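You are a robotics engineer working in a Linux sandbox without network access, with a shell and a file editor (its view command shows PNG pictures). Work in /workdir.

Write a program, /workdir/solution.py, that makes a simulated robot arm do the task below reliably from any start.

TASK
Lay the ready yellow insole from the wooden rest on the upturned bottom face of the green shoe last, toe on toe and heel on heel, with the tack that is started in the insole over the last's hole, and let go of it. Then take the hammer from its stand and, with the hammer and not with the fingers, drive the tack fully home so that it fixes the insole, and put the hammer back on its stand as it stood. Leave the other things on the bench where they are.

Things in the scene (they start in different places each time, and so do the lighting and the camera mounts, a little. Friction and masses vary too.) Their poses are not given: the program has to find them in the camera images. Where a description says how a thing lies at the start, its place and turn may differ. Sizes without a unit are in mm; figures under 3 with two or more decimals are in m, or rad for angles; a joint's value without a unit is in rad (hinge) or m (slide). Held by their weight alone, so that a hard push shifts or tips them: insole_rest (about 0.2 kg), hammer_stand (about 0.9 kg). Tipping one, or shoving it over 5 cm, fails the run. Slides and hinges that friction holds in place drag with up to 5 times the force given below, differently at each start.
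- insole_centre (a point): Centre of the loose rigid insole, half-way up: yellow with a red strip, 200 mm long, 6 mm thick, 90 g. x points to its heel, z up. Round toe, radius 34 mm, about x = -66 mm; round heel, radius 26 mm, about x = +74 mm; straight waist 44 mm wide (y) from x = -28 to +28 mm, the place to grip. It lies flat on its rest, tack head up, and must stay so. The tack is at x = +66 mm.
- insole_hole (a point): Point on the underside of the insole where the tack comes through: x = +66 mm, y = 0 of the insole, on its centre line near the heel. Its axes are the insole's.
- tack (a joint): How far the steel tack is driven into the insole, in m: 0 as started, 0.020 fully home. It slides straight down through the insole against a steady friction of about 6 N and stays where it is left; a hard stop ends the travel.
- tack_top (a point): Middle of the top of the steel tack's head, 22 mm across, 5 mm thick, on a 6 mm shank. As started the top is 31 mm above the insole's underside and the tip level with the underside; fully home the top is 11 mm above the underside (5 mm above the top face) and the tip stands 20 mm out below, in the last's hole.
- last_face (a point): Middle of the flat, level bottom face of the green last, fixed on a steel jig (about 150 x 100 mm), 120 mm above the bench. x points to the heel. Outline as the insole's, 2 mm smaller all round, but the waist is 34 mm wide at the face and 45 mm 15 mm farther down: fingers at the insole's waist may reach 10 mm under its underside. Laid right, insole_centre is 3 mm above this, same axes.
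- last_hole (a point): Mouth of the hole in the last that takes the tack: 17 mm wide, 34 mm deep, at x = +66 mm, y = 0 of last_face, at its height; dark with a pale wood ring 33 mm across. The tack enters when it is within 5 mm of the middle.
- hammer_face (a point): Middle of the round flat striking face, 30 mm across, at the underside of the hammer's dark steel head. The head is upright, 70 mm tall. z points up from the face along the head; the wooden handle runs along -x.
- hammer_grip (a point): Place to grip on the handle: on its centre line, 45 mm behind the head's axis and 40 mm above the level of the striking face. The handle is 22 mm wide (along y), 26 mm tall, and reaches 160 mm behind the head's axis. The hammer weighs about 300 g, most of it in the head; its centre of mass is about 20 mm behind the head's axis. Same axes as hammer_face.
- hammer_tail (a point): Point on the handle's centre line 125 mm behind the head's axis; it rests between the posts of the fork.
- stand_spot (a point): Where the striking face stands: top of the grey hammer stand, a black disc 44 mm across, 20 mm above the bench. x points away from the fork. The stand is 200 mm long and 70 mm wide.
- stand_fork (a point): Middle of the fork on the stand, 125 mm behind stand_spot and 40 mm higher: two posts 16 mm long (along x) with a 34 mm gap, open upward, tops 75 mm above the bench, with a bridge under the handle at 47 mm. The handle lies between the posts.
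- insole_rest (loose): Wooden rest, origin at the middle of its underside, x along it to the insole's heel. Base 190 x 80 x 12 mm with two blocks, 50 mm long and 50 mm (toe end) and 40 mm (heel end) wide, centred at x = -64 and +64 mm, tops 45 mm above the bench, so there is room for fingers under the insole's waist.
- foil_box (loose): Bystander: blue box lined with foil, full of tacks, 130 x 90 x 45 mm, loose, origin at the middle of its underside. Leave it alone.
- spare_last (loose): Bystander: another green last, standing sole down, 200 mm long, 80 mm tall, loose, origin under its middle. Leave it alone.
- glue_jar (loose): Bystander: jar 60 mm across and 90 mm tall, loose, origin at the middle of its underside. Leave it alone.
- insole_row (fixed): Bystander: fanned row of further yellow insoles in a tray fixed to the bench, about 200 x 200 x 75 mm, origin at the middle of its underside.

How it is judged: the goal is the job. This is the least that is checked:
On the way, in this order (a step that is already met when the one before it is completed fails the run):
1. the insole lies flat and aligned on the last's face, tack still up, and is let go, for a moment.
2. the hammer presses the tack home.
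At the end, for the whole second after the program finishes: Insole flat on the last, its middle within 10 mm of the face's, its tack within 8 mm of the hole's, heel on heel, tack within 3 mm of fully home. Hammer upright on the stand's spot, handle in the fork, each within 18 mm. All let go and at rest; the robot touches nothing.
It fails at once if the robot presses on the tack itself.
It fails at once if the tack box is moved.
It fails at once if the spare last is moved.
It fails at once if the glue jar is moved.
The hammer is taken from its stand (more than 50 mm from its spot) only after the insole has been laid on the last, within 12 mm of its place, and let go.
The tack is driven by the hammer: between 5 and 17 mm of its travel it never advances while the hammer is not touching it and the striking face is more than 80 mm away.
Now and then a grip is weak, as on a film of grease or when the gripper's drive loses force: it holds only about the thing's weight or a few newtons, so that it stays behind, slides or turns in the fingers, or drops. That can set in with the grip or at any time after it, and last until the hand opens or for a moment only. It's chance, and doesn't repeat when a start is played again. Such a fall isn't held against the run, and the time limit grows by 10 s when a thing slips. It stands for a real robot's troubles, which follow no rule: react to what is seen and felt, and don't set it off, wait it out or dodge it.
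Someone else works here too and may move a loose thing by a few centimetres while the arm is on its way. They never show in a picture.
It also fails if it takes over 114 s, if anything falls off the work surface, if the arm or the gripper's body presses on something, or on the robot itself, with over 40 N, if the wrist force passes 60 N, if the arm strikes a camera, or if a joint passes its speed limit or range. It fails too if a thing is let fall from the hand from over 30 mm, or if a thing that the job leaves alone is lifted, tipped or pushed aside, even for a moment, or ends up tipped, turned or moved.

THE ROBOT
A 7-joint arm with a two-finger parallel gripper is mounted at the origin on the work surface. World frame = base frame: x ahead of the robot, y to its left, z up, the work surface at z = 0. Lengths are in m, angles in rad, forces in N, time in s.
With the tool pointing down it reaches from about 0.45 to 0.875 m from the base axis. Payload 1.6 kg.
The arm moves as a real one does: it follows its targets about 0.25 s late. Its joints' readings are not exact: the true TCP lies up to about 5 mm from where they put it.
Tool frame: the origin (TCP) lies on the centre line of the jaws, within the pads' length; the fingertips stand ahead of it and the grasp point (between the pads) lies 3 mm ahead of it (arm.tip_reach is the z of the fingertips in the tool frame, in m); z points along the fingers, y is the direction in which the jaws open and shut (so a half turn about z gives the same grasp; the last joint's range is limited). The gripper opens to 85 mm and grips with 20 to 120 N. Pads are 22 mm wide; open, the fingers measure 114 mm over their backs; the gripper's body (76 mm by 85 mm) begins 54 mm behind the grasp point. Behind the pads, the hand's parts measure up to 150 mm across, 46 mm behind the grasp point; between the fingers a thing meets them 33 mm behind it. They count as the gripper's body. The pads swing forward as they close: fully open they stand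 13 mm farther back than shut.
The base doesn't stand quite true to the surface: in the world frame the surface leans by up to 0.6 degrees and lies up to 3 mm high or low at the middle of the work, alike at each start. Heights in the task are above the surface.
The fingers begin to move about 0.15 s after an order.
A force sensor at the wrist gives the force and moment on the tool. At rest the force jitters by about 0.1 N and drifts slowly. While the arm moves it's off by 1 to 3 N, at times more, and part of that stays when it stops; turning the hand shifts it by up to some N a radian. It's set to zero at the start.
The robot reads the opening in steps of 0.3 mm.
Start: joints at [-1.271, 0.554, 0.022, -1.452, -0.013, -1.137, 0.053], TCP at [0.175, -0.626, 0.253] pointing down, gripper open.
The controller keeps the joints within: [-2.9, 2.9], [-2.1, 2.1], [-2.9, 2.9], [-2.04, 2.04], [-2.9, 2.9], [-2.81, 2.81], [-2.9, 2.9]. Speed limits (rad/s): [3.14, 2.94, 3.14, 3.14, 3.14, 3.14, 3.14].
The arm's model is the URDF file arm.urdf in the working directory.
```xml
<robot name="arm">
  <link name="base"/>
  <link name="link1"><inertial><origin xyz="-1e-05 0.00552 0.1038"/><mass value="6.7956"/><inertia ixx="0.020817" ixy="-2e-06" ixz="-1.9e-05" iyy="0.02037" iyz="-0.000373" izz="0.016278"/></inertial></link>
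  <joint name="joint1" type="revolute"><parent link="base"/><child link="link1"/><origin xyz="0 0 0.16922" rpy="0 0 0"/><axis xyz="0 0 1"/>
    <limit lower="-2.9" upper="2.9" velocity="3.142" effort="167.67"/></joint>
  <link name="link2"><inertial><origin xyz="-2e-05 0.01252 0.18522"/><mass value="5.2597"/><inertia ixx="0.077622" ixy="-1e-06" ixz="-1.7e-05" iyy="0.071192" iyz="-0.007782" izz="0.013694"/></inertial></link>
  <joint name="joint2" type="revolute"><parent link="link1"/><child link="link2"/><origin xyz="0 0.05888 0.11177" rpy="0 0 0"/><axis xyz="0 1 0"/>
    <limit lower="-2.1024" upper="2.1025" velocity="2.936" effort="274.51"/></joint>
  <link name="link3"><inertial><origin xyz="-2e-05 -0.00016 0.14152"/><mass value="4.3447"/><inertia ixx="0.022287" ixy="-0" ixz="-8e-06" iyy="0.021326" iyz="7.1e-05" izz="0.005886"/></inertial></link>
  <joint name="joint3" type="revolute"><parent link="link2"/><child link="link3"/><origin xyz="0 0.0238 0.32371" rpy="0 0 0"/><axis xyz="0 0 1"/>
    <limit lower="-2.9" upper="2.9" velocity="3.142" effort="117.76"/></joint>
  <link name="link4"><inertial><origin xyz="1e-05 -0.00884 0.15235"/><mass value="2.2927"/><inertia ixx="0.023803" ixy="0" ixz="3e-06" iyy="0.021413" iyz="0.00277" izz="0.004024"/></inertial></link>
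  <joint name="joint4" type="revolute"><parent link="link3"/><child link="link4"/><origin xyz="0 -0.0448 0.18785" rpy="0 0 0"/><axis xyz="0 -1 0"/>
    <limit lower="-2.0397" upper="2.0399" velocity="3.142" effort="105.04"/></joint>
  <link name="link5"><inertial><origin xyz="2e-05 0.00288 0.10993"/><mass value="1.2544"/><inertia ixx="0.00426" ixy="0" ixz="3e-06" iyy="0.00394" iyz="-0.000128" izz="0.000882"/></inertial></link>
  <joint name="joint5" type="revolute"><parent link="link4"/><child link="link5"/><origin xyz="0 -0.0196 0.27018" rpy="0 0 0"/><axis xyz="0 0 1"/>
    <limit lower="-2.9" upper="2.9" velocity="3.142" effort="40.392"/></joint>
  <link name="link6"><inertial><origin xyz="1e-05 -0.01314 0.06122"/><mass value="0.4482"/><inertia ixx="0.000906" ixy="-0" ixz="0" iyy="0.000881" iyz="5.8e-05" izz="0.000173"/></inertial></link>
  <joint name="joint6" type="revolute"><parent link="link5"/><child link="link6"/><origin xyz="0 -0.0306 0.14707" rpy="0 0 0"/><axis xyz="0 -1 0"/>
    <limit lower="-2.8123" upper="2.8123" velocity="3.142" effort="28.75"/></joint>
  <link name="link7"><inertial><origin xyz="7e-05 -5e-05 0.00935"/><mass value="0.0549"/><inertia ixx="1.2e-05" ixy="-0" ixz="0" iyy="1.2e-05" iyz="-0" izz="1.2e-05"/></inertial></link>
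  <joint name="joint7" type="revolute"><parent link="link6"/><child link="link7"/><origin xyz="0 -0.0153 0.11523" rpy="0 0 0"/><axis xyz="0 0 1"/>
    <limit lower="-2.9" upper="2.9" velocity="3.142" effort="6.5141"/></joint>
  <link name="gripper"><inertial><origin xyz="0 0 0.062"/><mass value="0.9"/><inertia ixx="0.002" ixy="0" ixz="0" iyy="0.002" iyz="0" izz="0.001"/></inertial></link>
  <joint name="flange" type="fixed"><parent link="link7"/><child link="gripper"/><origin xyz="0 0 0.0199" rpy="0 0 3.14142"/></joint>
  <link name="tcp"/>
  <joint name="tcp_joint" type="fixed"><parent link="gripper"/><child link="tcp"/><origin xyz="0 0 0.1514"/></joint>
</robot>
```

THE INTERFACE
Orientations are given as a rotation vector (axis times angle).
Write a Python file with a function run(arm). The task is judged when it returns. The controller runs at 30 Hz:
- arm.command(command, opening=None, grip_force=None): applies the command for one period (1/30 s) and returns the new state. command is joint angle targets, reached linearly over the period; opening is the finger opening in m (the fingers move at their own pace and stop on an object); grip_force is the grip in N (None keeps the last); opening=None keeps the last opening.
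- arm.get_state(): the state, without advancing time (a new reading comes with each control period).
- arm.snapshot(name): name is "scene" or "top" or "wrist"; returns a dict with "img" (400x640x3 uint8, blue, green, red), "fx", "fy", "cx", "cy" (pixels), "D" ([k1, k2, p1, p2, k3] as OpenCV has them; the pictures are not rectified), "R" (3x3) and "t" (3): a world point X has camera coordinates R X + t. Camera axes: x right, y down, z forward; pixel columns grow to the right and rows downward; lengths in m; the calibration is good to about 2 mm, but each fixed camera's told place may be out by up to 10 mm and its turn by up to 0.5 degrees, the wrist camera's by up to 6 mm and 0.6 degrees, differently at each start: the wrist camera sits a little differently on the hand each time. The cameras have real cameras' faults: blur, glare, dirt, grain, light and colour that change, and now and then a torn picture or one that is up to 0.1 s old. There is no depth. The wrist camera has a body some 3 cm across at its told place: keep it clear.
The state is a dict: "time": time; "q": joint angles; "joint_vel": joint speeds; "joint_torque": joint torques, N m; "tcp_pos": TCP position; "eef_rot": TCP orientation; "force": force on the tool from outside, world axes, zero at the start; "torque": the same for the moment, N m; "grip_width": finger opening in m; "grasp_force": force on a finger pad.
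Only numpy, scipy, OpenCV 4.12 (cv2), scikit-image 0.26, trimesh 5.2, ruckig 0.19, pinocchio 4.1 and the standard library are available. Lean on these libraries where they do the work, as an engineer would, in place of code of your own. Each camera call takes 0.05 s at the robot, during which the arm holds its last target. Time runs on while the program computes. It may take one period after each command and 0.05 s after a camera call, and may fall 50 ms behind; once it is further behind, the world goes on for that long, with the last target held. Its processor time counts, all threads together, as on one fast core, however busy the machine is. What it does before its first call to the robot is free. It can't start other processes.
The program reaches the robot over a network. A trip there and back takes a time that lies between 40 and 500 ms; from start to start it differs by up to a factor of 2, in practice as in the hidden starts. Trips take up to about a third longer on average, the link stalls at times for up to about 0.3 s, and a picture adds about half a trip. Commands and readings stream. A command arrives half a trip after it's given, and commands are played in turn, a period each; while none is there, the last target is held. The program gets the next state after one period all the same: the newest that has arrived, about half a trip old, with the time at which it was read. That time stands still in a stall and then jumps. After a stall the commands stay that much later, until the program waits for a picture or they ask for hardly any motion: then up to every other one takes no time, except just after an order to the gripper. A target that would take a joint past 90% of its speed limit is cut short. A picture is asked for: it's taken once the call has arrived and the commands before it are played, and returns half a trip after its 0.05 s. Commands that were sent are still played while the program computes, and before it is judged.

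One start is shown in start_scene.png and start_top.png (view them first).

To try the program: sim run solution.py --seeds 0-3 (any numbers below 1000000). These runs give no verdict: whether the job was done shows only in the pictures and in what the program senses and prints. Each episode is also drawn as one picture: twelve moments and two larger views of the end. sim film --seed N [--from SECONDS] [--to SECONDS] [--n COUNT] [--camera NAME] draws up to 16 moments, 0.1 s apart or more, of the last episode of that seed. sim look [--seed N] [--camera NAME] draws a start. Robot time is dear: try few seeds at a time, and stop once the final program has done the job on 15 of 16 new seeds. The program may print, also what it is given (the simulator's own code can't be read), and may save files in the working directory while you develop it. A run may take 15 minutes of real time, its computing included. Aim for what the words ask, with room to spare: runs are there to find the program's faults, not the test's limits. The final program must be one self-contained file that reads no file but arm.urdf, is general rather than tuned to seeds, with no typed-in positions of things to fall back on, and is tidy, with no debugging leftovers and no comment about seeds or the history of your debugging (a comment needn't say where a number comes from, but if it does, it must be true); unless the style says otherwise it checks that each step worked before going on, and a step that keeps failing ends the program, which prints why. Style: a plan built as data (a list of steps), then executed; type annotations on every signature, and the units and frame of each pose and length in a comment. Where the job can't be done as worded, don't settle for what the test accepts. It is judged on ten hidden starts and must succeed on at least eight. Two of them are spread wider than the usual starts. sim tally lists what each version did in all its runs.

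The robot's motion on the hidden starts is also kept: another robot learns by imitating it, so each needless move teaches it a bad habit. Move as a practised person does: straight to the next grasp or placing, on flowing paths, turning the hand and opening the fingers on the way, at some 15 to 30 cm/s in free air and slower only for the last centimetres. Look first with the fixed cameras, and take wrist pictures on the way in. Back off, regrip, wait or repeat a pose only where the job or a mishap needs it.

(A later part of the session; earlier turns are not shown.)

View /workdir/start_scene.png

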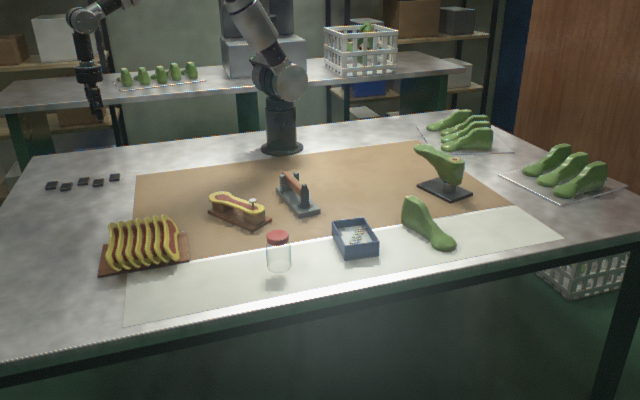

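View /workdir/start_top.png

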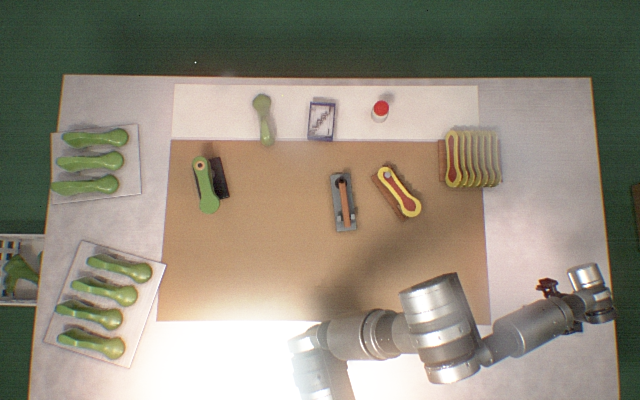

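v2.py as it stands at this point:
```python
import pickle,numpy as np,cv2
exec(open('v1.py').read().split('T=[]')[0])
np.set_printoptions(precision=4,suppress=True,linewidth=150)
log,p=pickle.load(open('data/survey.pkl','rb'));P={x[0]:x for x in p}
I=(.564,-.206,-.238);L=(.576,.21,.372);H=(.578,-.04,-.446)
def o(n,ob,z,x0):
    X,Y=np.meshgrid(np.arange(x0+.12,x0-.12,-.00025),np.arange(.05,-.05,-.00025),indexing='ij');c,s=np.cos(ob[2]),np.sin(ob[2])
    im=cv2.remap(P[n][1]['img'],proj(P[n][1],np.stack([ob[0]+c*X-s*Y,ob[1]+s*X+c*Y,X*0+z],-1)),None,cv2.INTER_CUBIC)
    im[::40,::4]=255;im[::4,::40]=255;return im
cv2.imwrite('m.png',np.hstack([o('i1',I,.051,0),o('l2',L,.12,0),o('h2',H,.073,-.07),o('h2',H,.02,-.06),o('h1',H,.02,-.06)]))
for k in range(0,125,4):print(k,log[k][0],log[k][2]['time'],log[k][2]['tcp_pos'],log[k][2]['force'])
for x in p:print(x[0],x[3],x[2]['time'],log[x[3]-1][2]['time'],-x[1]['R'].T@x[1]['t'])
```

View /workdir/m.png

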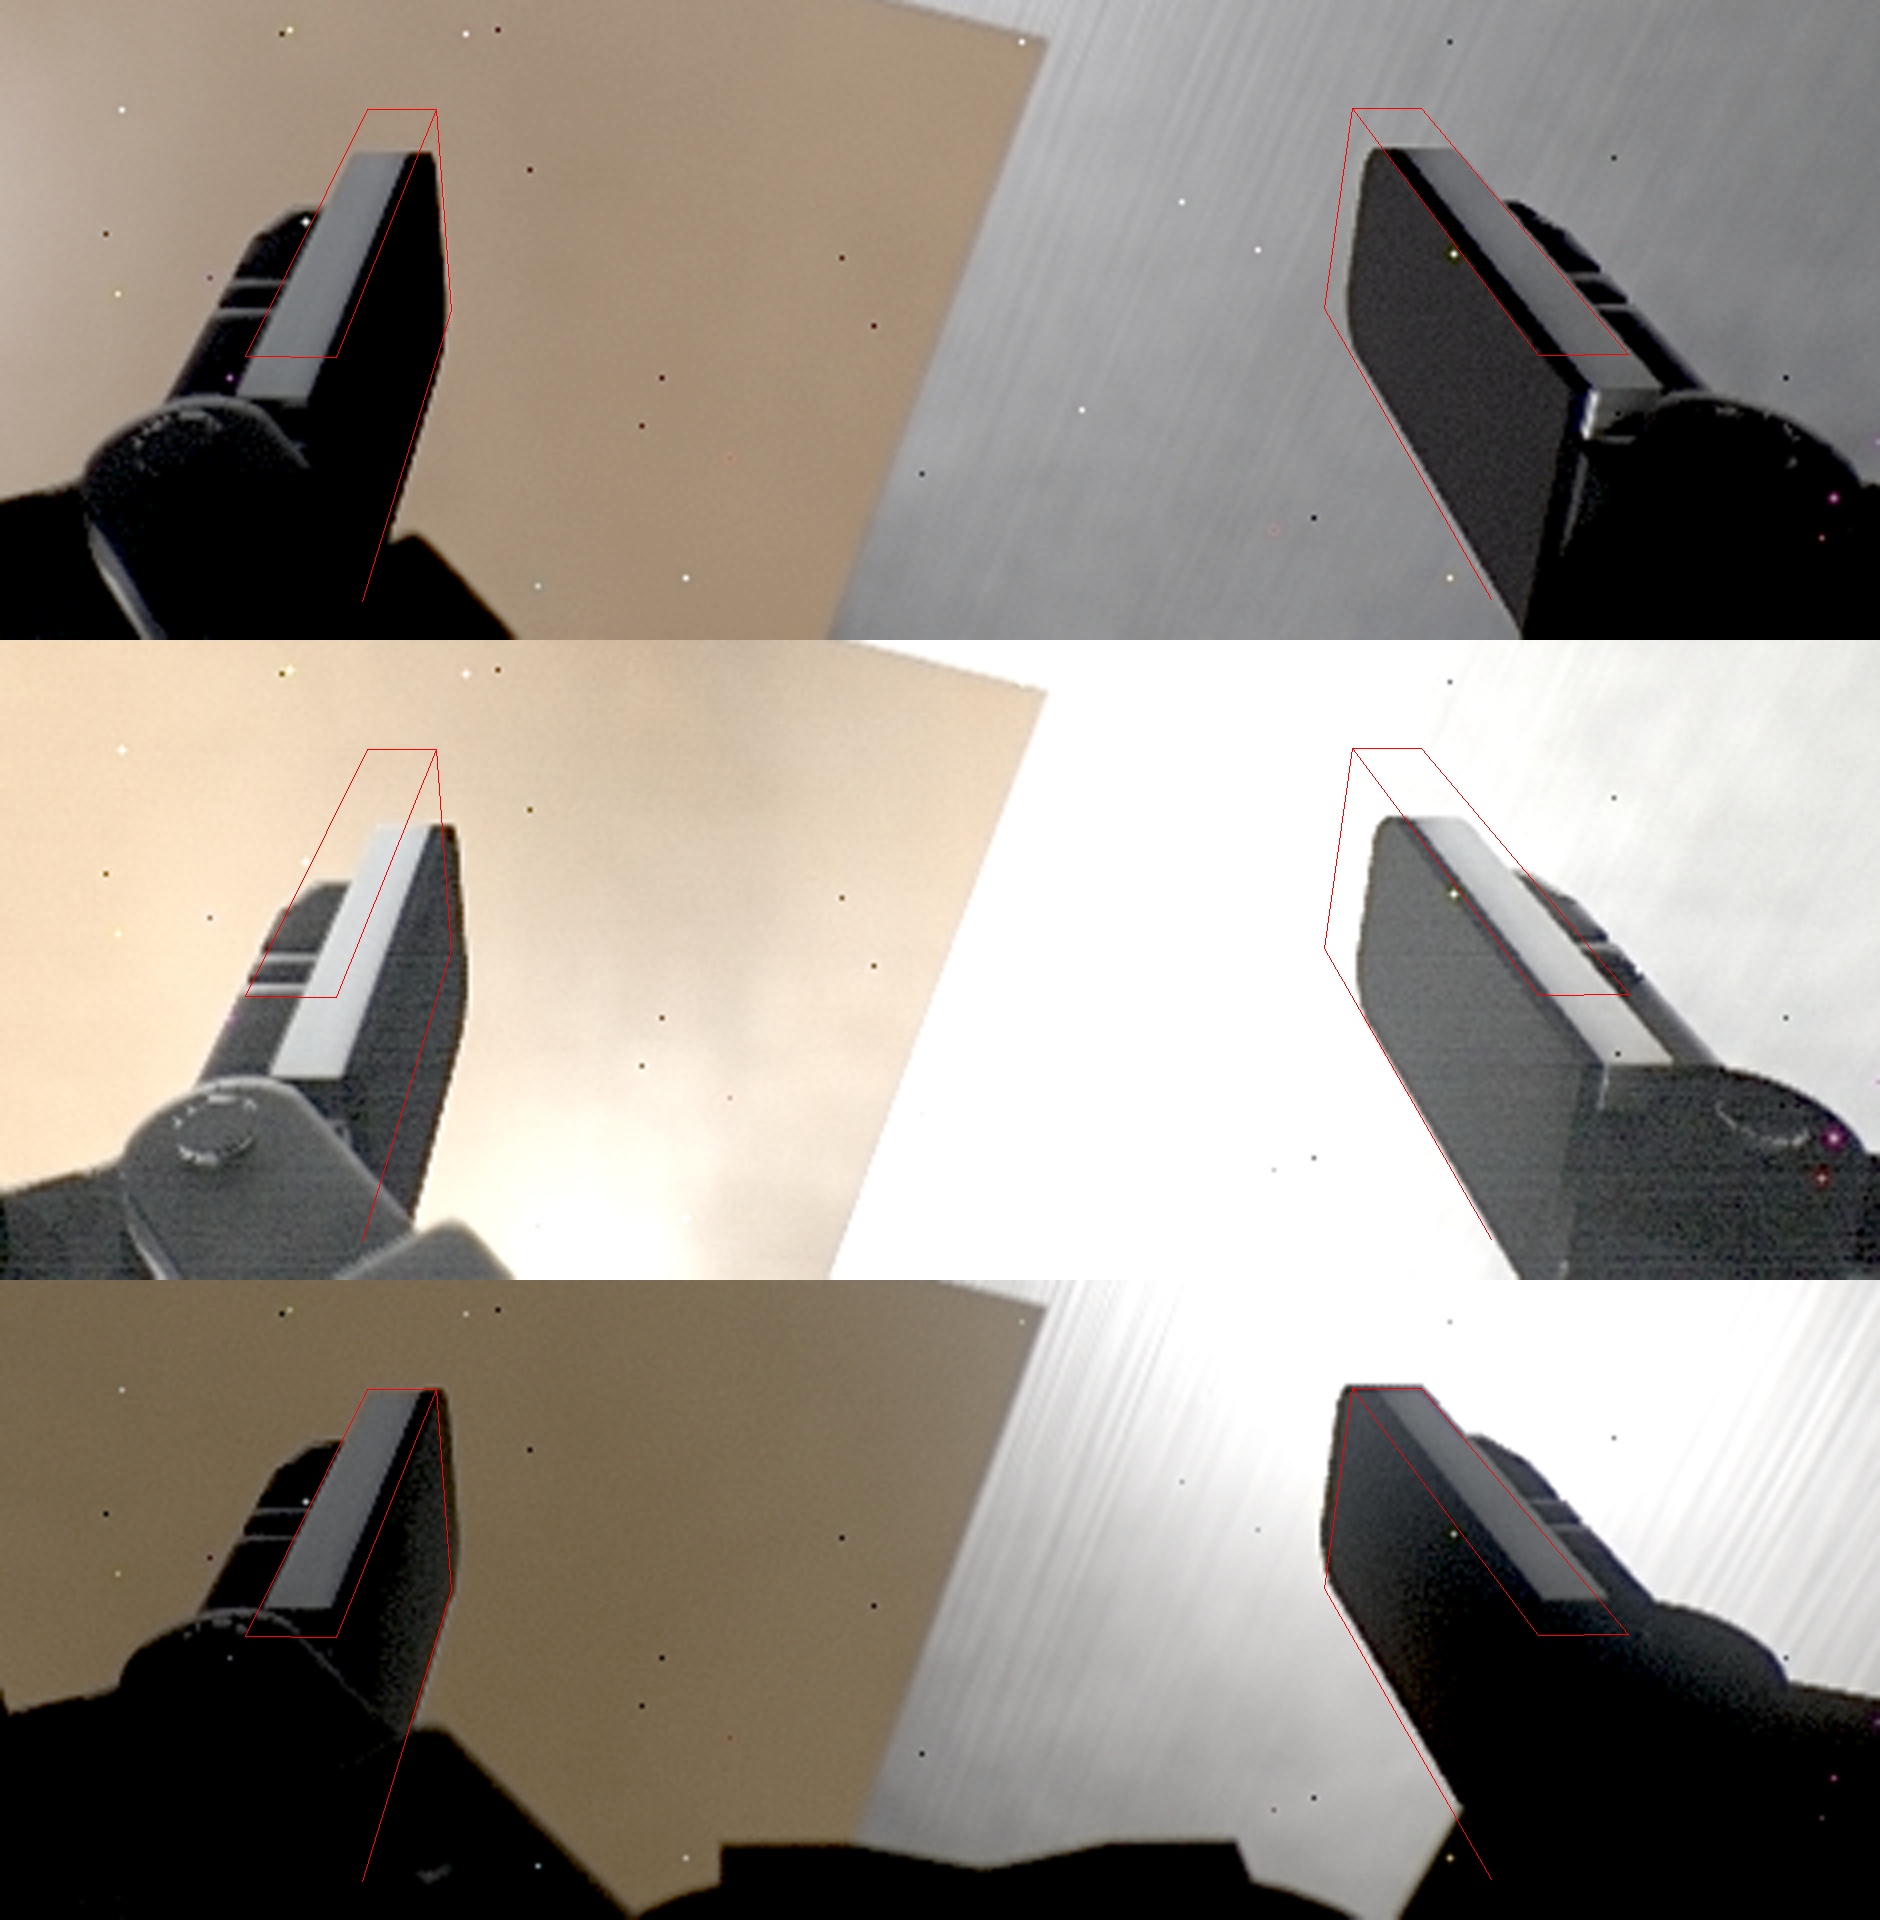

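```bash
cd /workdir; cat > p1.py <<'E'
"""Lay an insole on a shoe last, press its tack home with a hammer, put the hammer back.

Lengths are in m, angles in rad, forces in N and times in s, except in the outline tables,
which are in mm. A Pose is a 4x4 matrix; unless a comment says otherwise it is given in the
world (robot base) frame. The things' own frames are those of the task: insole_centre,
last_face, hammer_face and stand_spot.
"""
from __future__ import annotations

from collections.abc import Callable, Sequence
from dataclasses import dataclass, fields
from typing import Any

import cv2
import numpy as np
import pinocchio as pin
from ruckig import InputParameter, Ruckig, Trajectory
from scipy.spatial.transform import Rotation

cv2.setNumThreads(1)

Array = np.ndarray
Pose = np.ndarray


class Mishap(Exception):
    """A step did not work; the message says why."""


# ---------------------------------------------------------------- poses

def pose(x: float = 0.0, y: float = 0.0, z: float = 0.0, yaw: float = 0.0,
         pitch: float = 0.0, roll: float = 0.0) -> Pose:
    """Pose from a place (m) and turns about z, y and x (rad)."""
    result = np.eye(4)
    result[:3, :3] = pin.rpy.rpyToMatrix(roll, pitch, yaw)
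    result[:3, 3] = x, y, z
    return result


def inverse(frame: Pose) -> Pose:
    return np.linalg.inv(frame)


def apply(frame: Pose, points: Array) -> Array:
    """Points (m) given in a frame, expressed in that frame's parent."""
    return points @ frame[:3, :3].T + frame[:3, 3]


def yaw_of(frame: Pose) -> float:
    return float(np.arctan2(frame[1, 0], frame[0, 0]))


def tilt_of(frame: Pose) -> float:
    """Angle (rad) between a frame's z and its parent's."""
    return float(np.arccos(np.clip(frame[2, 2], -1.0, 1.0)))


def levelled(frame: Pose) -> Pose:
    return pose(*frame[:3, 3], yaw_of(frame))


def at_height(frame: Pose, z: float) -> Pose:
    """The same pose moved vertically to world height z (m)."""
    return pose(z=z - frame[2, 3]) @ frame


# ---------------------------------------------------------------- outlines

@dataclass(frozen=True)
class Shape:
    """Points on a thing's visible edges, in the thing's own frame."""
    points: Array    # m
    along: Array     # unit tangents
    outward: Array   # unit normals
    colour: Array    # blue, green, red weights whose sum is larger inside the edge than outside
    wall: Array      # m the outline drops where the side faces the camera; inf: it is hidden then

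    def __add__(self, other: Shape) -> Shape:
        return Shape(*(np.concatenate([getattr(self, f.name), getattr(other, f.name)])
                       for f in fields(self)))

    def __getitem__(self, which: Any) -> Shape:
        return Shape(*(getattr(self, f.name)[which] for f in fields(self)))


def edge(corners: Array, colour: Sequence[float], wall: float = 0.0, spacing: float = 4.0,
         up: Sequence[float] = (0.0, 0.0, 1.0)) -> Shape:
    """Edge along corners (mm), with the inside on its left when seen from the up direction."""
    run_up = np.r_[0.0, np.cumsum(np.linalg.norm(np.diff(corners, axis=0), axis=1))]
    marks = np.linspace(0.0, run_up[-1], 2 * max(1, round(run_up[-1] / spacing)) + 1)
    line = np.column_stack([np.interp(marks, run_up, column) for column in corners.T])
    along = np.diff(line[::2], axis=0)
    along /= np.linalg.norm(along, axis=1, keepdims=True)
    weights = np.array(colour) / np.linalg.norm(colour)
    return Shape(line[1::2] / 1000, along, np.cross(along, up), np.tile(weights, (len(along), 1)),
                 np.full(len(along), wall / 1000))


def arc(x: float, radius: float, start: float = 0.0, end: float = 360.0) -> list[tuple[float, float]]:
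    """Corners (mm) of an arc about (x, 0), between two angles in degrees."""
    return [(x + radius * np.cos(a), radius * np.sin(a)) for a in np.radians(np.linspace(start, end, 37))]


def mirrored(half: Sequence[tuple[float, float]], z: float, colour: Sequence[float],
             wall: float = 0.0, spacing: float = 4.0) -> Shape:
    """Level edge at height z (mm) from its left half, running from +x to -x, and its mirror image."""
    left = np.array([(x, y, z) for x, y in half], dtype=float)
    return edge(left, colour, wall, spacing) + edge(left[::-1] * (1, -1, 1), colour, wall, spacing)


def disc(x: float, radius: float, z: float, colour: Sequence[float], wall: float = 0.0,
         spacing: float = 3.0) -> Shape:
    """Rim of a level disc about (x, 0, z), all in mm."""
    return mirrored(arc(x, radius, 0, 180), z, colour, wall, spacing)


YELLOW, RED, GREEN = (-1.0, 0.75, 0.25), (0.1, -1.0, 0.75), (-0.3, 1.0, -0.7)
WOOD, STEEL, DARK = (-0.4, -0.6, 1.0), (1.0, 0.0, -0.9), (-0.5, -0.7, -1.0)

INSOLE = (
    mirrored(arc(74, 26, 0, 92) + [(30, 22), (-24, 22), (-36, 23.5)] + arc(-66, 34, 55, 180), 3, YELLOW, 6)
    + mirrored([(85, 0), (79, 6), (72, 11.3), (64, 13), (30, 9.7), (-21, 9.7), (-33, 12), (-44, 17),
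                (-56.5, 19.7), (-68, 17), (-79, 9.5), (-85, 0)], 3, RED))
TACK_UP = disc(66, 11, 28, STEEL, 5)
LAST = (
    mirrored(arc(74, 24, 0, 95) + [(30, 17), (-26, 17), (-38, 20)] + arc(-66, 32, 55, 180), 0, GREEN, np.inf)
    + disc(66, 16.5, 0, WOOD, spacing=2) + disc(66, 8.5, 0, DARK, spacing=2))
HAMMER = (
    mirrored([(-16, 11), (-158, 11)], 51, WOOD, 22) + mirrored([(-160, 9), (-160, 0)], 52, WOOD, spacing=2)
    + mirrored(arc(0, 13, 130, 180), 54, DARK, spacing=1.5))
STAND = (
    mirrored([(35, 0), (35, 33)], 0, STEEL, 20) + mirrored([(33, 35), (-150, 35)], 0, STEEL, 20, 6)
    + disc(0, 22, 0, DARK) + mirrored([(-118, 30), (-133, 30), (-133, 17)], 55, STEEL, spacing=3))


def open_pads() -> Shape:
    """Outline of the fully open pads as the wrist camera sees it, in the tool frame."""
    tip = mirrored([(11, 48.5), (11, 43.5)], 9, DARK, spacing=1)
    tip = Shape(tip.points, tip.along, -tip.outward, tip.colour, tip.wall)
    tip = Shape(tip.points, tip.along, np.abs(tip.outward), tip.colour, tip.wall)
    return (tip + mirrored([(-9, 42.7), (9, 42.7)], 9, DARK, spacing=1.5)
            + edge(np.array([(-11, 42.7, 6), (-11, 42.7, -22)]), DARK, spacing=2, up=(1, 0, 0))
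            + edge(np.array([(-11, -42.7, -22), (-11, -42.7, 6)]), DARK, spacing=2, up=(1, 0, 0)))


# ---------------------------------------------------------------- seeing

@dataclass(frozen=True)
class Fit:
    pose: Pose
    support: float   # share of the outline in view that lies on an edge of the right colour


class View:
    """One picture, with the camera it was taken by."""

    def __init__(self, shot: dict[str, Any], mount_error: Pose | None = None) -> None:
        """mount_error takes told camera coordinates to true ones."""
        self.from_world = np.eye(4)
        self.from_world[:3, :3], self.from_world[:3, 3] = shot["R"], shot["t"]
        picture = shot["img"]
        if mount_error is not None:
            self.from_world = mount_error @ self.from_world
            picture = cv2.medianBlur(picture, 3)
        self.eye = inverse(self.from_world)[:3, 3]   # m, world
        self.picture = cv2.GaussianBlur(picture.astype(np.float32), (0, 0), 0.7)
        self.focal = np.array([shot["fx"], shot["fy"]])
        self.centre = np.array([shot["cx"], shot["cy"]])
        self.distortion = np.asarray(shot["D"])

    def project(self, points: Array) -> Array:
        """Pixels of world points (m); points outside the lens's field land far off the picture."""
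        local = apply(self.from_world, points)
        depth = np.maximum(local[..., 2], 1e-3)
        x, y = local[..., 0] / depth, local[..., 1] / depth
        k1, k2, p1, p2, k3 = self.distortion
        r2 = np.minimum(x * x + y * y, 1.0)
        gain = 1 + r2 * (k1 + r2 * (k2 + r2 * k3))
        bent = np.stack([x * gain + 2 * p1 * x * y + p2 * (r2 + 2 * x * x),
                         y * gain + 2 * p2 * x * y + p1 * (r2 + 2 * y * y)], axis=-1)
        return bent * self.focal + self.centre

    def sample(self, pixels: Array) -> Array:
        return cv2.remap(self.picture, pixels.astype(np.float32), None, cv2.INTER_LINEAR,
                         borderMode=cv2.BORDER_REPLICATE)

    def candidates(self, shape: Shape, around: Pose, reach: tuple[float, float], yaws: Array,
                   cell: float, count: int) -> list[Pose]:
        """Best matches of a shape's level edges, slid and turned in the x-y plane of `around`.

        reach is the half size of the search along x and y and cell its step (m).
        """
        shape = shape[np.abs(shape.along[:, 2]) < 0.1][::2]
        turns = Rotation.from_euler("z", yaws[:, None]).as_matrix()
        offsets = np.rint(np.einsum("aij,nj->ani", turns, shape.points)[..., :2] / cell).astype(int)
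        normals = np.einsum("aij,nj->ani", turns, shape.outward)
        sectors = np.rint(np.arctan2(normals[..., 1], normals[..., 0]) * 8 / np.pi).astype(int) % 16
        half = np.ceil(np.array(reach) / cell).astype(int)
        rows, columns = 2 * half + 1
        low, high = offsets.min(axis=(0, 1)), offsets.max(axis=(0, 1))
        offsets -= low
        grid = np.mgrid[low[0] - half[0]:high[0] + half[0] + 1, low[1] - half[1]:high[1] + half[1] + 1] * cell
        scores = np.zeros((len(yaws), rows, columns), np.float32)
        layers, layer_of = np.unique(np.column_stack([shape.points[:, 2], shape.colour]), axis=0,
                                     return_inverse=True)
        planes = {z: self.sample(self.project(apply(around, np.dstack([*grid, np.full_like(grid[0], z)]))))
                  for z in set(layers[:, 0])}
        for index, (z, *colour) in enumerate(layers):
            shade = cv2.GaussianBlur(planes[z] @ np.float32(colour), (0, 0), 0.8)
            slope_x, slope_y = np.gradient(shade)
            steepness = np.hypot(slope_x, slope_y)
            steepness += 2 * np.median(steepness[::4, ::4]) + 1.0
            facing = [-(slope_x * float(np.cos(a)) + slope_y * float(np.sin(a))) / steepness
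                      for a in np.arange(16) * np.pi / 8]
            mine = layer_of == index
            for score, places, directions in zip(scores, offsets[:, mine].tolist(), sectors[:, mine].tolist()):
                for (i, j), direction in zip(places, directions):
                    score += facing[direction][i:i + rows, j:j + columns]
        best = scores.max(axis=0)
        found = []
        for _ in range(count):
            i, j = np.unravel_index(best.argmax(), best.shape)
            found.append(around @ pose((i - half[0]) * cell, (j - half[1]) * cell, 0.0,
                                       yaws[scores[:, i, j].argmax()]))
            best[max(i - 4, 0):i + 5, max(j - 4, 0):j + 5] = -np.inf
        return found

    def edges(self, shape: Shape, frame: Pose, span: int) -> tuple[Array, Array, Array, Array]:
        """Look for a shape's edges within span pixels of where the pose puts them.

        Returns the outline's world points (m), its normals in the picture, the edges' offsets
        along them (pixels) and whether an edge was there at all.
        """
        turn = frame[:3, :3]
        points, outward = apply(frame, shape.points), shape.outward @ turn.T
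        sight = self.eye - points
        facing = np.sum(sight * outward, axis=1) / np.linalg.norm(sight, axis=1)
        hidden = np.isinf(shape.wall)
        points = points - np.where((facing > 0) & ~hidden, shape.wall, 0.0)[:, None] * turn[:, 2]
        pixels = self.project(points)
        tangents = self.project(points + 1e-3 * shape.along @ turn.T) - pixels
        normals = tangents[:, ::-1] * (1, -1) / (np.linalg.norm(tangents, axis=1, keepdims=True) + 1e-9)
        normals *= np.sign(np.sum(normals * (self.project(points + 1e-3 * outward) - pixels), axis=1))[:, None]
        seen = np.all((pixels > 3) & (pixels < np.array(self.picture.shape[1::-1]) - 4), axis=1)
        seen &= ~(hidden & (facing > -0.1))
        if not seen.any():
            return points[seen], normals[seen], np.zeros(0), np.zeros(0, bool)
        points, pixels, normals = points[seen], pixels[seen], normals[seen]
        steps = np.arange(-span - 2, span + 3)
        profile = np.einsum("nsc,nc->ns", self.sample(pixels[:, None] + steps[:, None] * normals[:, None]),
                            shape.colour[seen])
        drop = profile[:, :-2] - profile[:, 2:]
        peak = 1 + np.argmax(drop[:, 1:-1] * (1 - 0.5 * (steps[2:-2] / span) ** 2), axis=1)
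        before, top, after = (drop[np.arange(len(peak)), peak + k] for k in (-1, 0, 1))
        offset = steps[1 + peak] + np.clip(0.5 * (after - before) / np.maximum(2 * top - before - after, 1e-6), -1, 1)
        return points, normals, offset, (top > max(2.5, 0.15 * np.median(top))) & (top >= np.maximum(before, after))

    def support(self, shape: Shape, frame: Pose) -> float:
        _, _, offset, there = self.edges(shape, frame, 4)
        return float(np.sum(there & (np.abs(offset) < 1.5)) / max(len(offset), 0.4 * len(shape.points)))

    def refine(self, shape: Shape, start: Pose, doubt: Sequence[float],
               spans: Sequence[int] = (10, 7, 5, 3, 3)) -> Fit:
        """Pull a pose onto the picture's edges.

        doubt is how far the start may be out along (m) and about (rad) its own x, y and z.
        """
        frame, moved, stiffness = start, np.zeros(6), np.diag(1 / np.square(doubt))
        for span in spans:
            points, normals, offset, there = self.edges(shape, frame, span)
            if there.sum() < 8:
                return Fit(frame, 0.0)
            local, pixels = apply(inverse(frame), points), self.project(points)
            nudged = [apply(frame @ pin.exp6(1e-5 * twist).homogeneous, local) for twist in np.eye(6)]
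            jacobian = np.sum((self.project(np.array(nudged)) - pixels) * normals, axis=2).T / 1e-5
            step = np.zeros(6)
            for _ in range(4):
                weight = there / (1 + ((offset - jacobian @ step) / (0.3 * span)) ** 2) ** 2
                step = np.linalg.solve(jacobian.T * weight @ jacobian + stiffness,
                                       jacobian.T * weight @ offset - stiffness @ moved)
            frame, moved = frame @ pin.exp6(step).homogeneous, moved + step
        return Fit(frame, self.support(shape, frame))

    def locate(self, shape: Shape, around: Pose, reach: tuple[float, float], yaws: Array, cell: float,
               doubt: Sequence[float], count: int = 2, spans: Sequence[int] = (10, 7, 5, 3, 3)) -> Fit:
        """Search for a shape and return the best of the refined matches."""
        return max((self.refine(shape, start, doubt, spans)
                    for start in self.candidates(shape, around, reach, yaws, cell, count)),
                   key=lambda fit: fit.support)
E
cat > t1.py <<'E'
from p1 import *
import pickle,glob,time
np.set_printoptions(precision=4,suppress=True,linewidth=150)
def draw(v,im,sh,T,col=(0,0,255),k=1):
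    p,n,o,t=v.edges(sh,T,4)
    for u,oo,tt in zip(v.project(p),o,t): cv2.circle(im,tuple(np.int32((u+.5)*k)),1 if k>1 else 0,(0,255,0) if tt and abs(oo)<1.5 else col,-1)
def fm(T): return np.r_[T[:3,3]*1000,np.degrees(pin.rpy.matrixToRpy(T[:3,:3]))].round(1)
if __name__=='__main__':
  O=[]
  for f in sorted(glob.glob('data/p_*')):
    d=pickle.load(open(f,'rb'));v=View(d['top']);im=cv2.resize(d['top']['img'],None,fx=2,fy=2)
    t=time.process_time();out=[]
    for sh,z in((INSOLE+TACK_UP,.048),(LAST,.12),(HAMMER+STAND,.02)):
        C=v.candidates(sh,pose(.55,0,z),(.35,.65),np.radians(np.arange(-180,180,8)),.004,4)
        F=[v.refine(sh,c,(.01,.01,.002,.005,.005,.1),(3,2,2)) for c in C];out.append(np.round([x.support for x in F],2))
        b=max(F,key=lambda x:x.support);draw(v,im,sh,b.pose,k=2)
    O.append(im[140:540,320:970]);print(*out,round(time.process_time()-t,2))
    v=View(d['wrist'],np.eye(4));T=np.eye(4);T[:3,:3]=Rotation.from_rotvec(d['s']['eef_rot']).as_matrix();T[:3,3]=d['s']['tcp_pos']
    F=v.locate(open_pads(),T,(.01,.01),np.zeros(1),.0015,(.004,)*3+(.005,)*3);print('    pads',fm(inverse(T)@F.pose),round(F.support,2))
  cv2.imwrite('m.png',np.vstack([np.hstack(O[i:i+3]) for i in range(0,12,3)]))
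E
python t1.py
```

View /workdir/m.png

```text
[0.91 0.59 0.59 0.4 ] [0.96 0.78 0.58 0.78] [0.84 0.64 0.61 0.61] 0.35
    pads [-2.8 -3.8 -2.   0.1 -0.  -0.1] 0.81
[0.97 0.53 0.47 0.46] [1.   0.75 0.51 0.67] [0.91 0.63 0.58 0.73] 0.31
    pads [ 0.1  0.4 -3.5  0.2 -0.  -0.1] 0.81
[0.94 0.53 0.5  0.48] [0.99 0.7  0.64 0.67] [0.89 0.74 0.64 0.5 ] 0.31
    pads [-5.   1.  -0.6 -0.2  0.   0.1] 0.82
[0.94 0.68 0.48 0.59] [0.97 0.6  0.96 0.68] [0.91 0.63 0.68 0.7 ] 0.32
    pads [-3.6  2.1 -2.8  0.3 -0.  -0.2] 0.82
[0.96 0.72 0.62 0.41] [0.98 0.5  0.71 0.27] [0.86 0.6  0.54 0.51] 0.3
    pads [ 3.4  1.6  1.6 -0.1  0.   0.1] 0.77
[0.97 0.59 0.56 0.48] [0.97 0.5  0.98 0.28] [0.81 0.56 0.58 0.57] 0.31
    pads [ 0.7  0.3  3.6  0.1 -0.  -0.1] 0.77
[0.98 0.63 0.62 0.58] [1.   0.5  0.72 0.71] [0.82 0.65 0.61 0.56] 0.32
    pads [-0.4  2.  -5.4  0.1 -0.  -0.1] 0.82
[0.93 0.52 0.47 0.37] [0.99 0.6  0.36 0.73] [0.89 0.67 0.61 0.67] 0.31
    pads [-0.5 -1.4 -2.6  0.1 -0.  -0.1] 0.79
[0.94 0.56 0.48 0.4 ] [0.95 0.61 0.76 0.55] [0.88 0.65 0.72 0.69] 0.32
    pads [-0.6  2.6 -2.6 -0.   0.  -0. ] 0.81
[0.97 0.63 0.58 0.56] [0.99 0.81 0.67 0.46] [0.9  0.67 0.72 0.65] 0.31
    pads [-2.2 -2.  -2.4 -0.2  0.   0.2] 0.81
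[0.97 0.61 0.61 0.52] [0.97 0.57 0.31 0.74] [0.85 0.63 0.63 0.64] 0.33
    pads [-4.1 -3.5  1.7  0.2  0.  -0.1] 0.81
[0.71 0.68 0.41 0.53] [0.99 0.5  0.43 0.39] [0.91 0.64 0.64 0.58] 0.32
    pads [-5.3  1.9  0.4 -0.2  0.   0.2] 0.81
```

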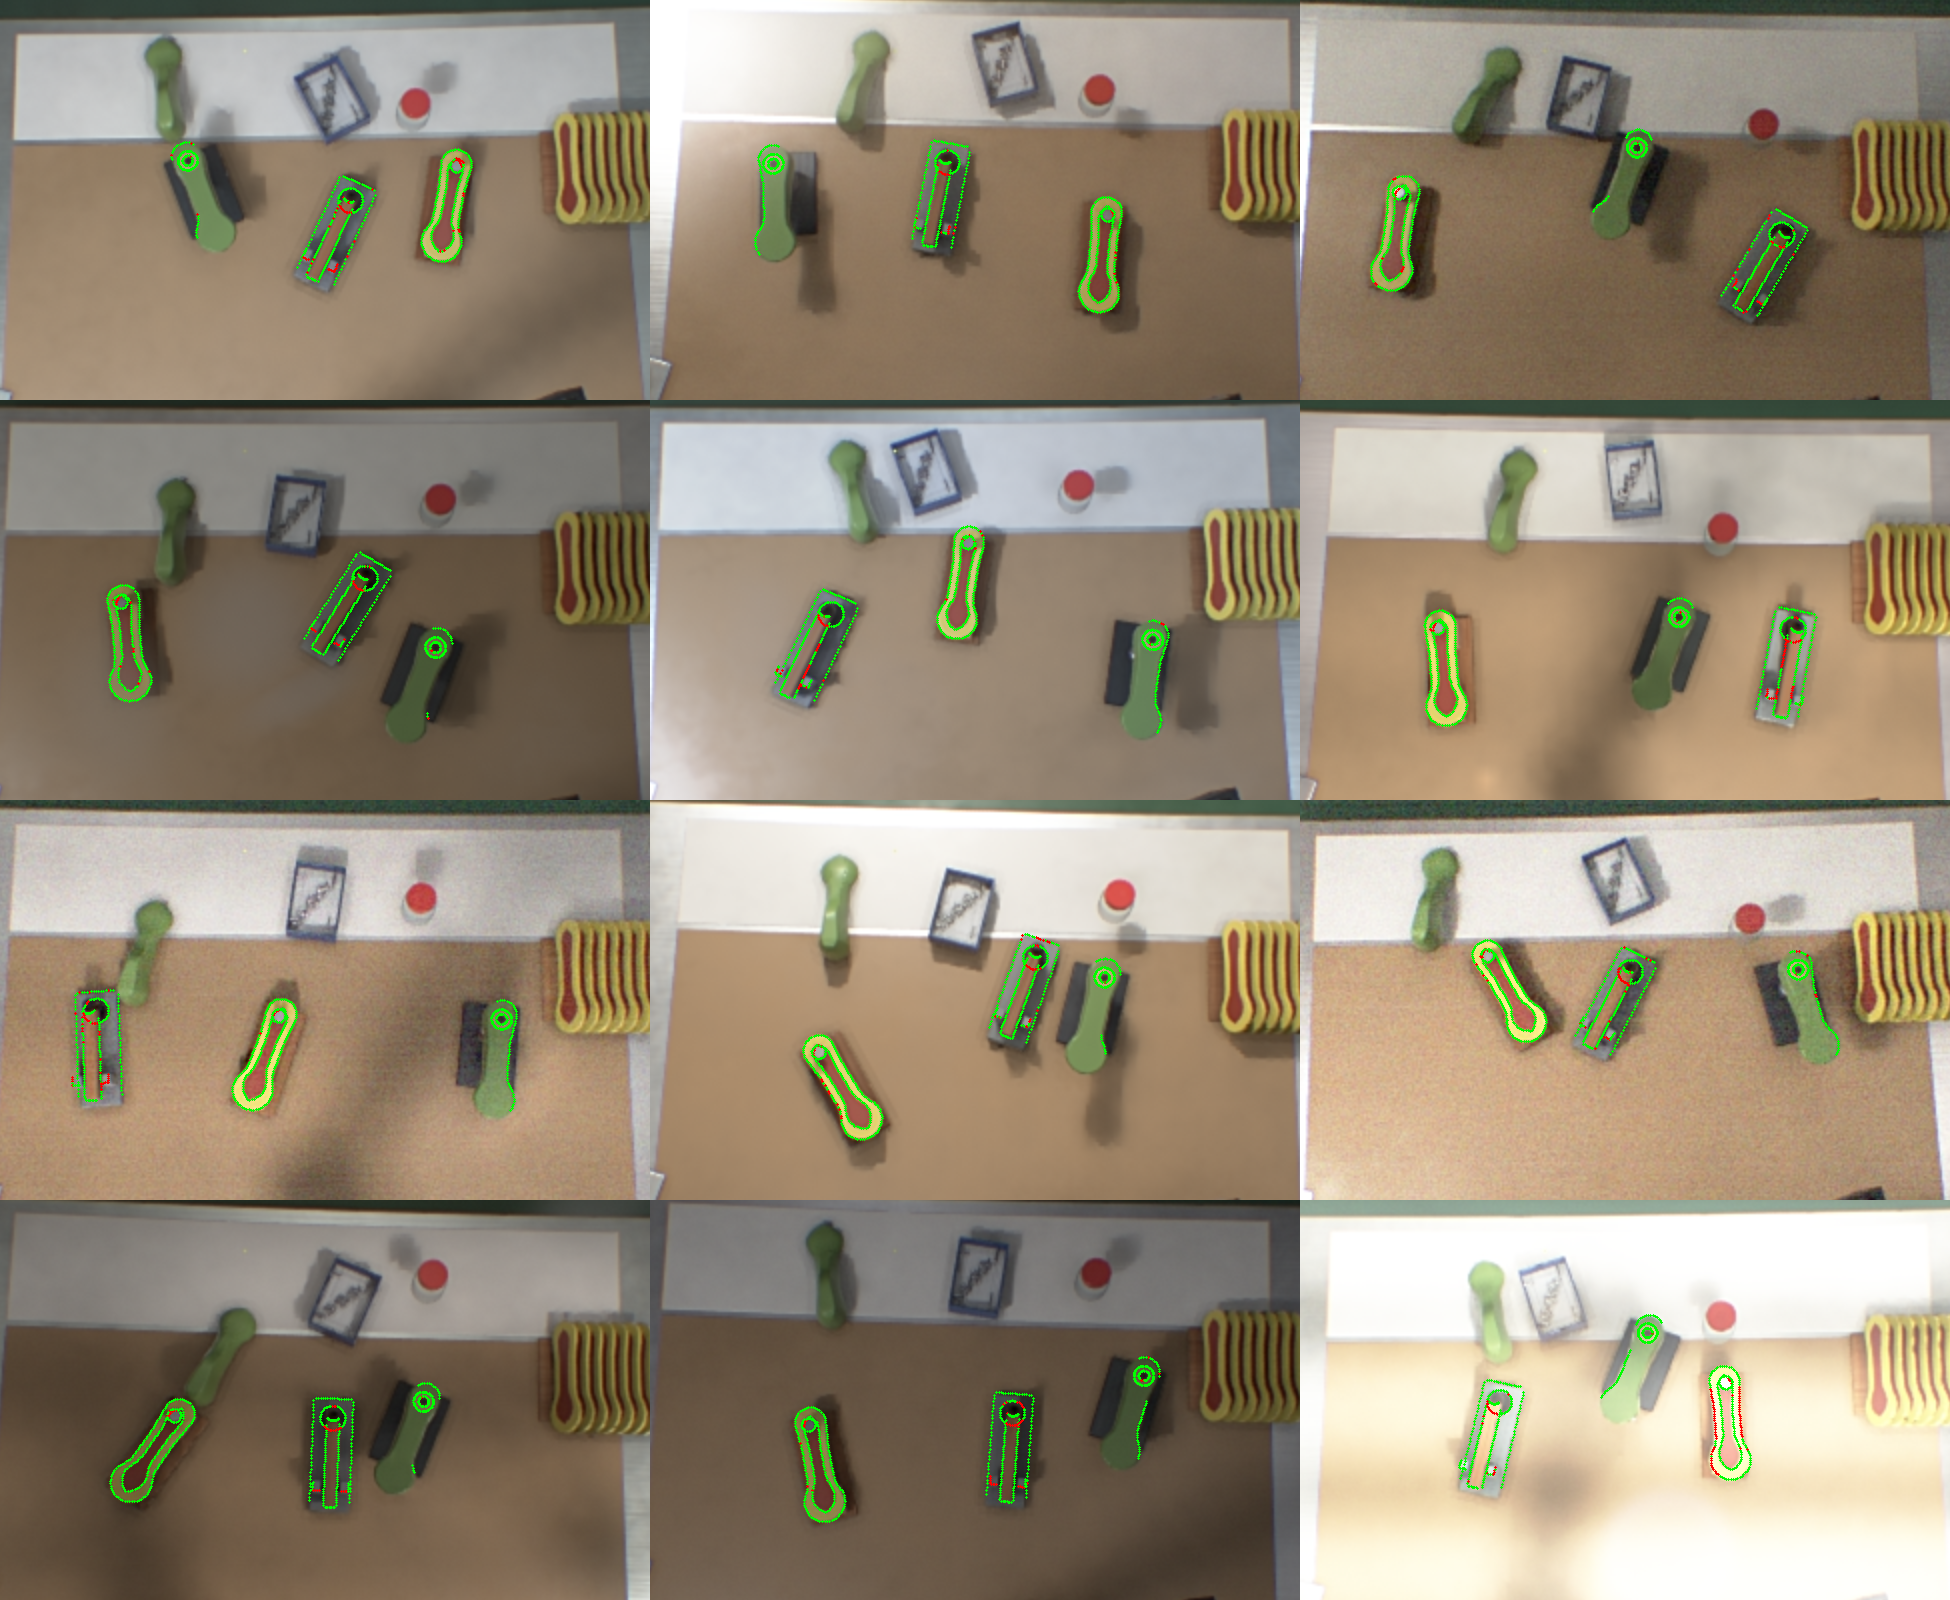

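```bash
cd /workdir; python - <<'E'
s=open('p1.py').read()
a=s.index('def open_pads');b=s.index('# ---------------------------------------------------------------- seeing')
s=s[:a].rstrip()+'''
# The fully open pads as the wrist camera sees them, in the tool frame.
PADS = (
    mirrored([(11, 43.5), (11, 48)], 9, DARK, spacing=0.7) + mirrored([(-9, 42.7), (9, 42.7)], 9, DARK, spacing=1.5)
    + edge(np.array([(-11, 42.7, 6), (-11, 42.7, -22)]), DARK, spacing=2, up=(1, 0, 0))
    + edge(np.array([(-11, -42.7, -22), (-11, -42.7, 6)]), DARK, spacing=2, up=(1, 0, 0)))


'''+s[b:]
open('p1.py','w').write(s)
E
cat > t2.py <<'E'
from t1 import *
def tcp(s):
    T=np.eye(4);T[:3,:3]=Rotation.from_rotvec(s['eef_rot']).as_matrix();T[:3,3]=s['tcp_pos'];return T
if __name__=='__main__':
  R=[]
  for f in sorted(glob.glob('data/p_*')):
    d=pickle.load(open(f,'rb'));v=View(d['wrist'],np.eye(4));T=tcp(d['s'])
    F=v.locate(PADS,T,(.01,.01),np.zeros(1),.0015,(.004,)*3+(.005,)*3);print('    pads',fm(inverse(T)@F.pose),round(F.support,2));R.append(v.edges(PADS,F.pose,4)[2])
  print(np.median(R,0).round(1))
  log,p=pickle.load(open('data/survey.pkl','rb'))
  v=View(p[0][1],np.eye(4));T=tcp(p[0][2]);F=v.locate(PADS,T,(.01,.01),np.zeros(1),.0015,(.004,)*3+(.005,)*3)
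  E=v.from_world@F.pose@inverse(v.from_world@T)
  O=[]
  for n,c,s,_ in p[1:]:
    sh,ar={'i':(INSOLE+TACK_UP,pose(.564,-.206,.048,-.238)),'l':(LAST,pose(.576,.21,.12,.372)),'h':(HAMMER+STAND,pose(.578,-.04,.02,-.446))}[n[0]]
    t=time.process_time();v=View(c,E);F=v.locate(sh,ar,(.06,.06),np.radians(np.arange(-24,25,4)),.0025,(.01,.01,.006,.01,.01,.1))
    print(n,fm(F.pose),apply(F.pose,np.array([.066,0,0])),round(F.support,2),round(time.process_time()-t,3))
    im=c['img'].copy();draw(v,im,sh,F.pose);O.append(im)
  cv2.imwrite('m.png',np.vstack([np.hstack(O[i:i+3]) for i in (0,3,6)]))
E
python t2.py
```

View /workdir/m.png

```text
    pads [-2.8 -3.8 -2.   0.1 -0.  -0.1] 0.78
    pads [ 0.1  0.4 -3.5  0.2 -0.  -0.1] 0.78
    pads [-5.   1.  -0.6 -0.2  0.   0.1] 0.8
    pads [-3.6  2.1 -2.8  0.3 -0.  -0.2] 0.8
    pads [ 2.3  1.8  1.4  0.3 -0.  -0.4] 0.69
    pads [ 0.7  0.3  3.6  0.1 -0.  -0.1] 0.75
    pads [-0.4  2.  -5.4  0.1 -0.  -0.1] 0.8
    pads [-0.5 -1.4 -2.6  0.1 -0.  -0.1] 0.77
    pads [-0.6  2.6 -2.6 -0.   0.  -0. ] 0.8
    pads [-2.2 -2.  -2.4 -0.2  0.   0.2] 0.78
    pads [-4.1 -3.5  1.7  0.2  0.  -0.1] 0.78
    pads [-5.3  1.9  0.4 -0.2  0.   0.2] 0.78
[-5.  -5.  -5.  -5.  -5.  -5.  -5.  -5.  -5.  -5.  -5.  -5.  -0.3  0.   0.   0.1  0.1  0.1  0.1  0.1  0.1  0.1  0.  -1.  -0.9 -0.1  0.   0.1  0.
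  0.   0.   0.   0.  -0.   0.1 -0.2 -0.1 -0.   0.  -0.  -0.  -0.  -0.  -0.  -0.  -0.  -0.  -0.   0.  -0.  -2.9  0.2 -0.   0.  -0.   0.   0.   0.
  0.   0.  -0.  -0.  -0.  -0. ]
i0 [ 574.  -229.3   49.1    0.    -0.4  -12.9] [ 0.6383 -0.244   0.0495] 0.86 0.021
i1 [ 574.  -229.3   48.9    0.1   -0.3  -12.9] [ 0.6383 -0.2441  0.0493] 0.87 0.02
i2 [ 574.3 -229.5   48.5   -0.2   -0.1  -12.9] [ 0.6386 -0.2442  0.0486] 0.82 0.02
h1 [592.5 -58.4  17.9   1.5   1.2 -26.4] [ 0.6516 -0.0877  0.0166] 0.63 0.024
h2 [592.9 -58.2  18.6   1.8   1.  -26.3] [ 0.6521 -0.0874  0.0174] 0.66 0.024
h3 [592.5 -59.5  18.   -0.1   0.9 -25.3] [ 0.6522 -0.0876  0.017 ] 0.47 0.024
l1 [584.8 191.6 123.    0.    0.3  20.9] [0.6465 0.2151 0.1227] 0.84 0.017
l2 [585.7 191.3 122.7   0.    0.2  20.7] [0.6475 0.2146 0.1225] 0.96 0.016
l3 [586.6 191.5 122.9   0.2   0.2  20.3] [0.6485 0.2144 0.1227] 0.79 0.016
```

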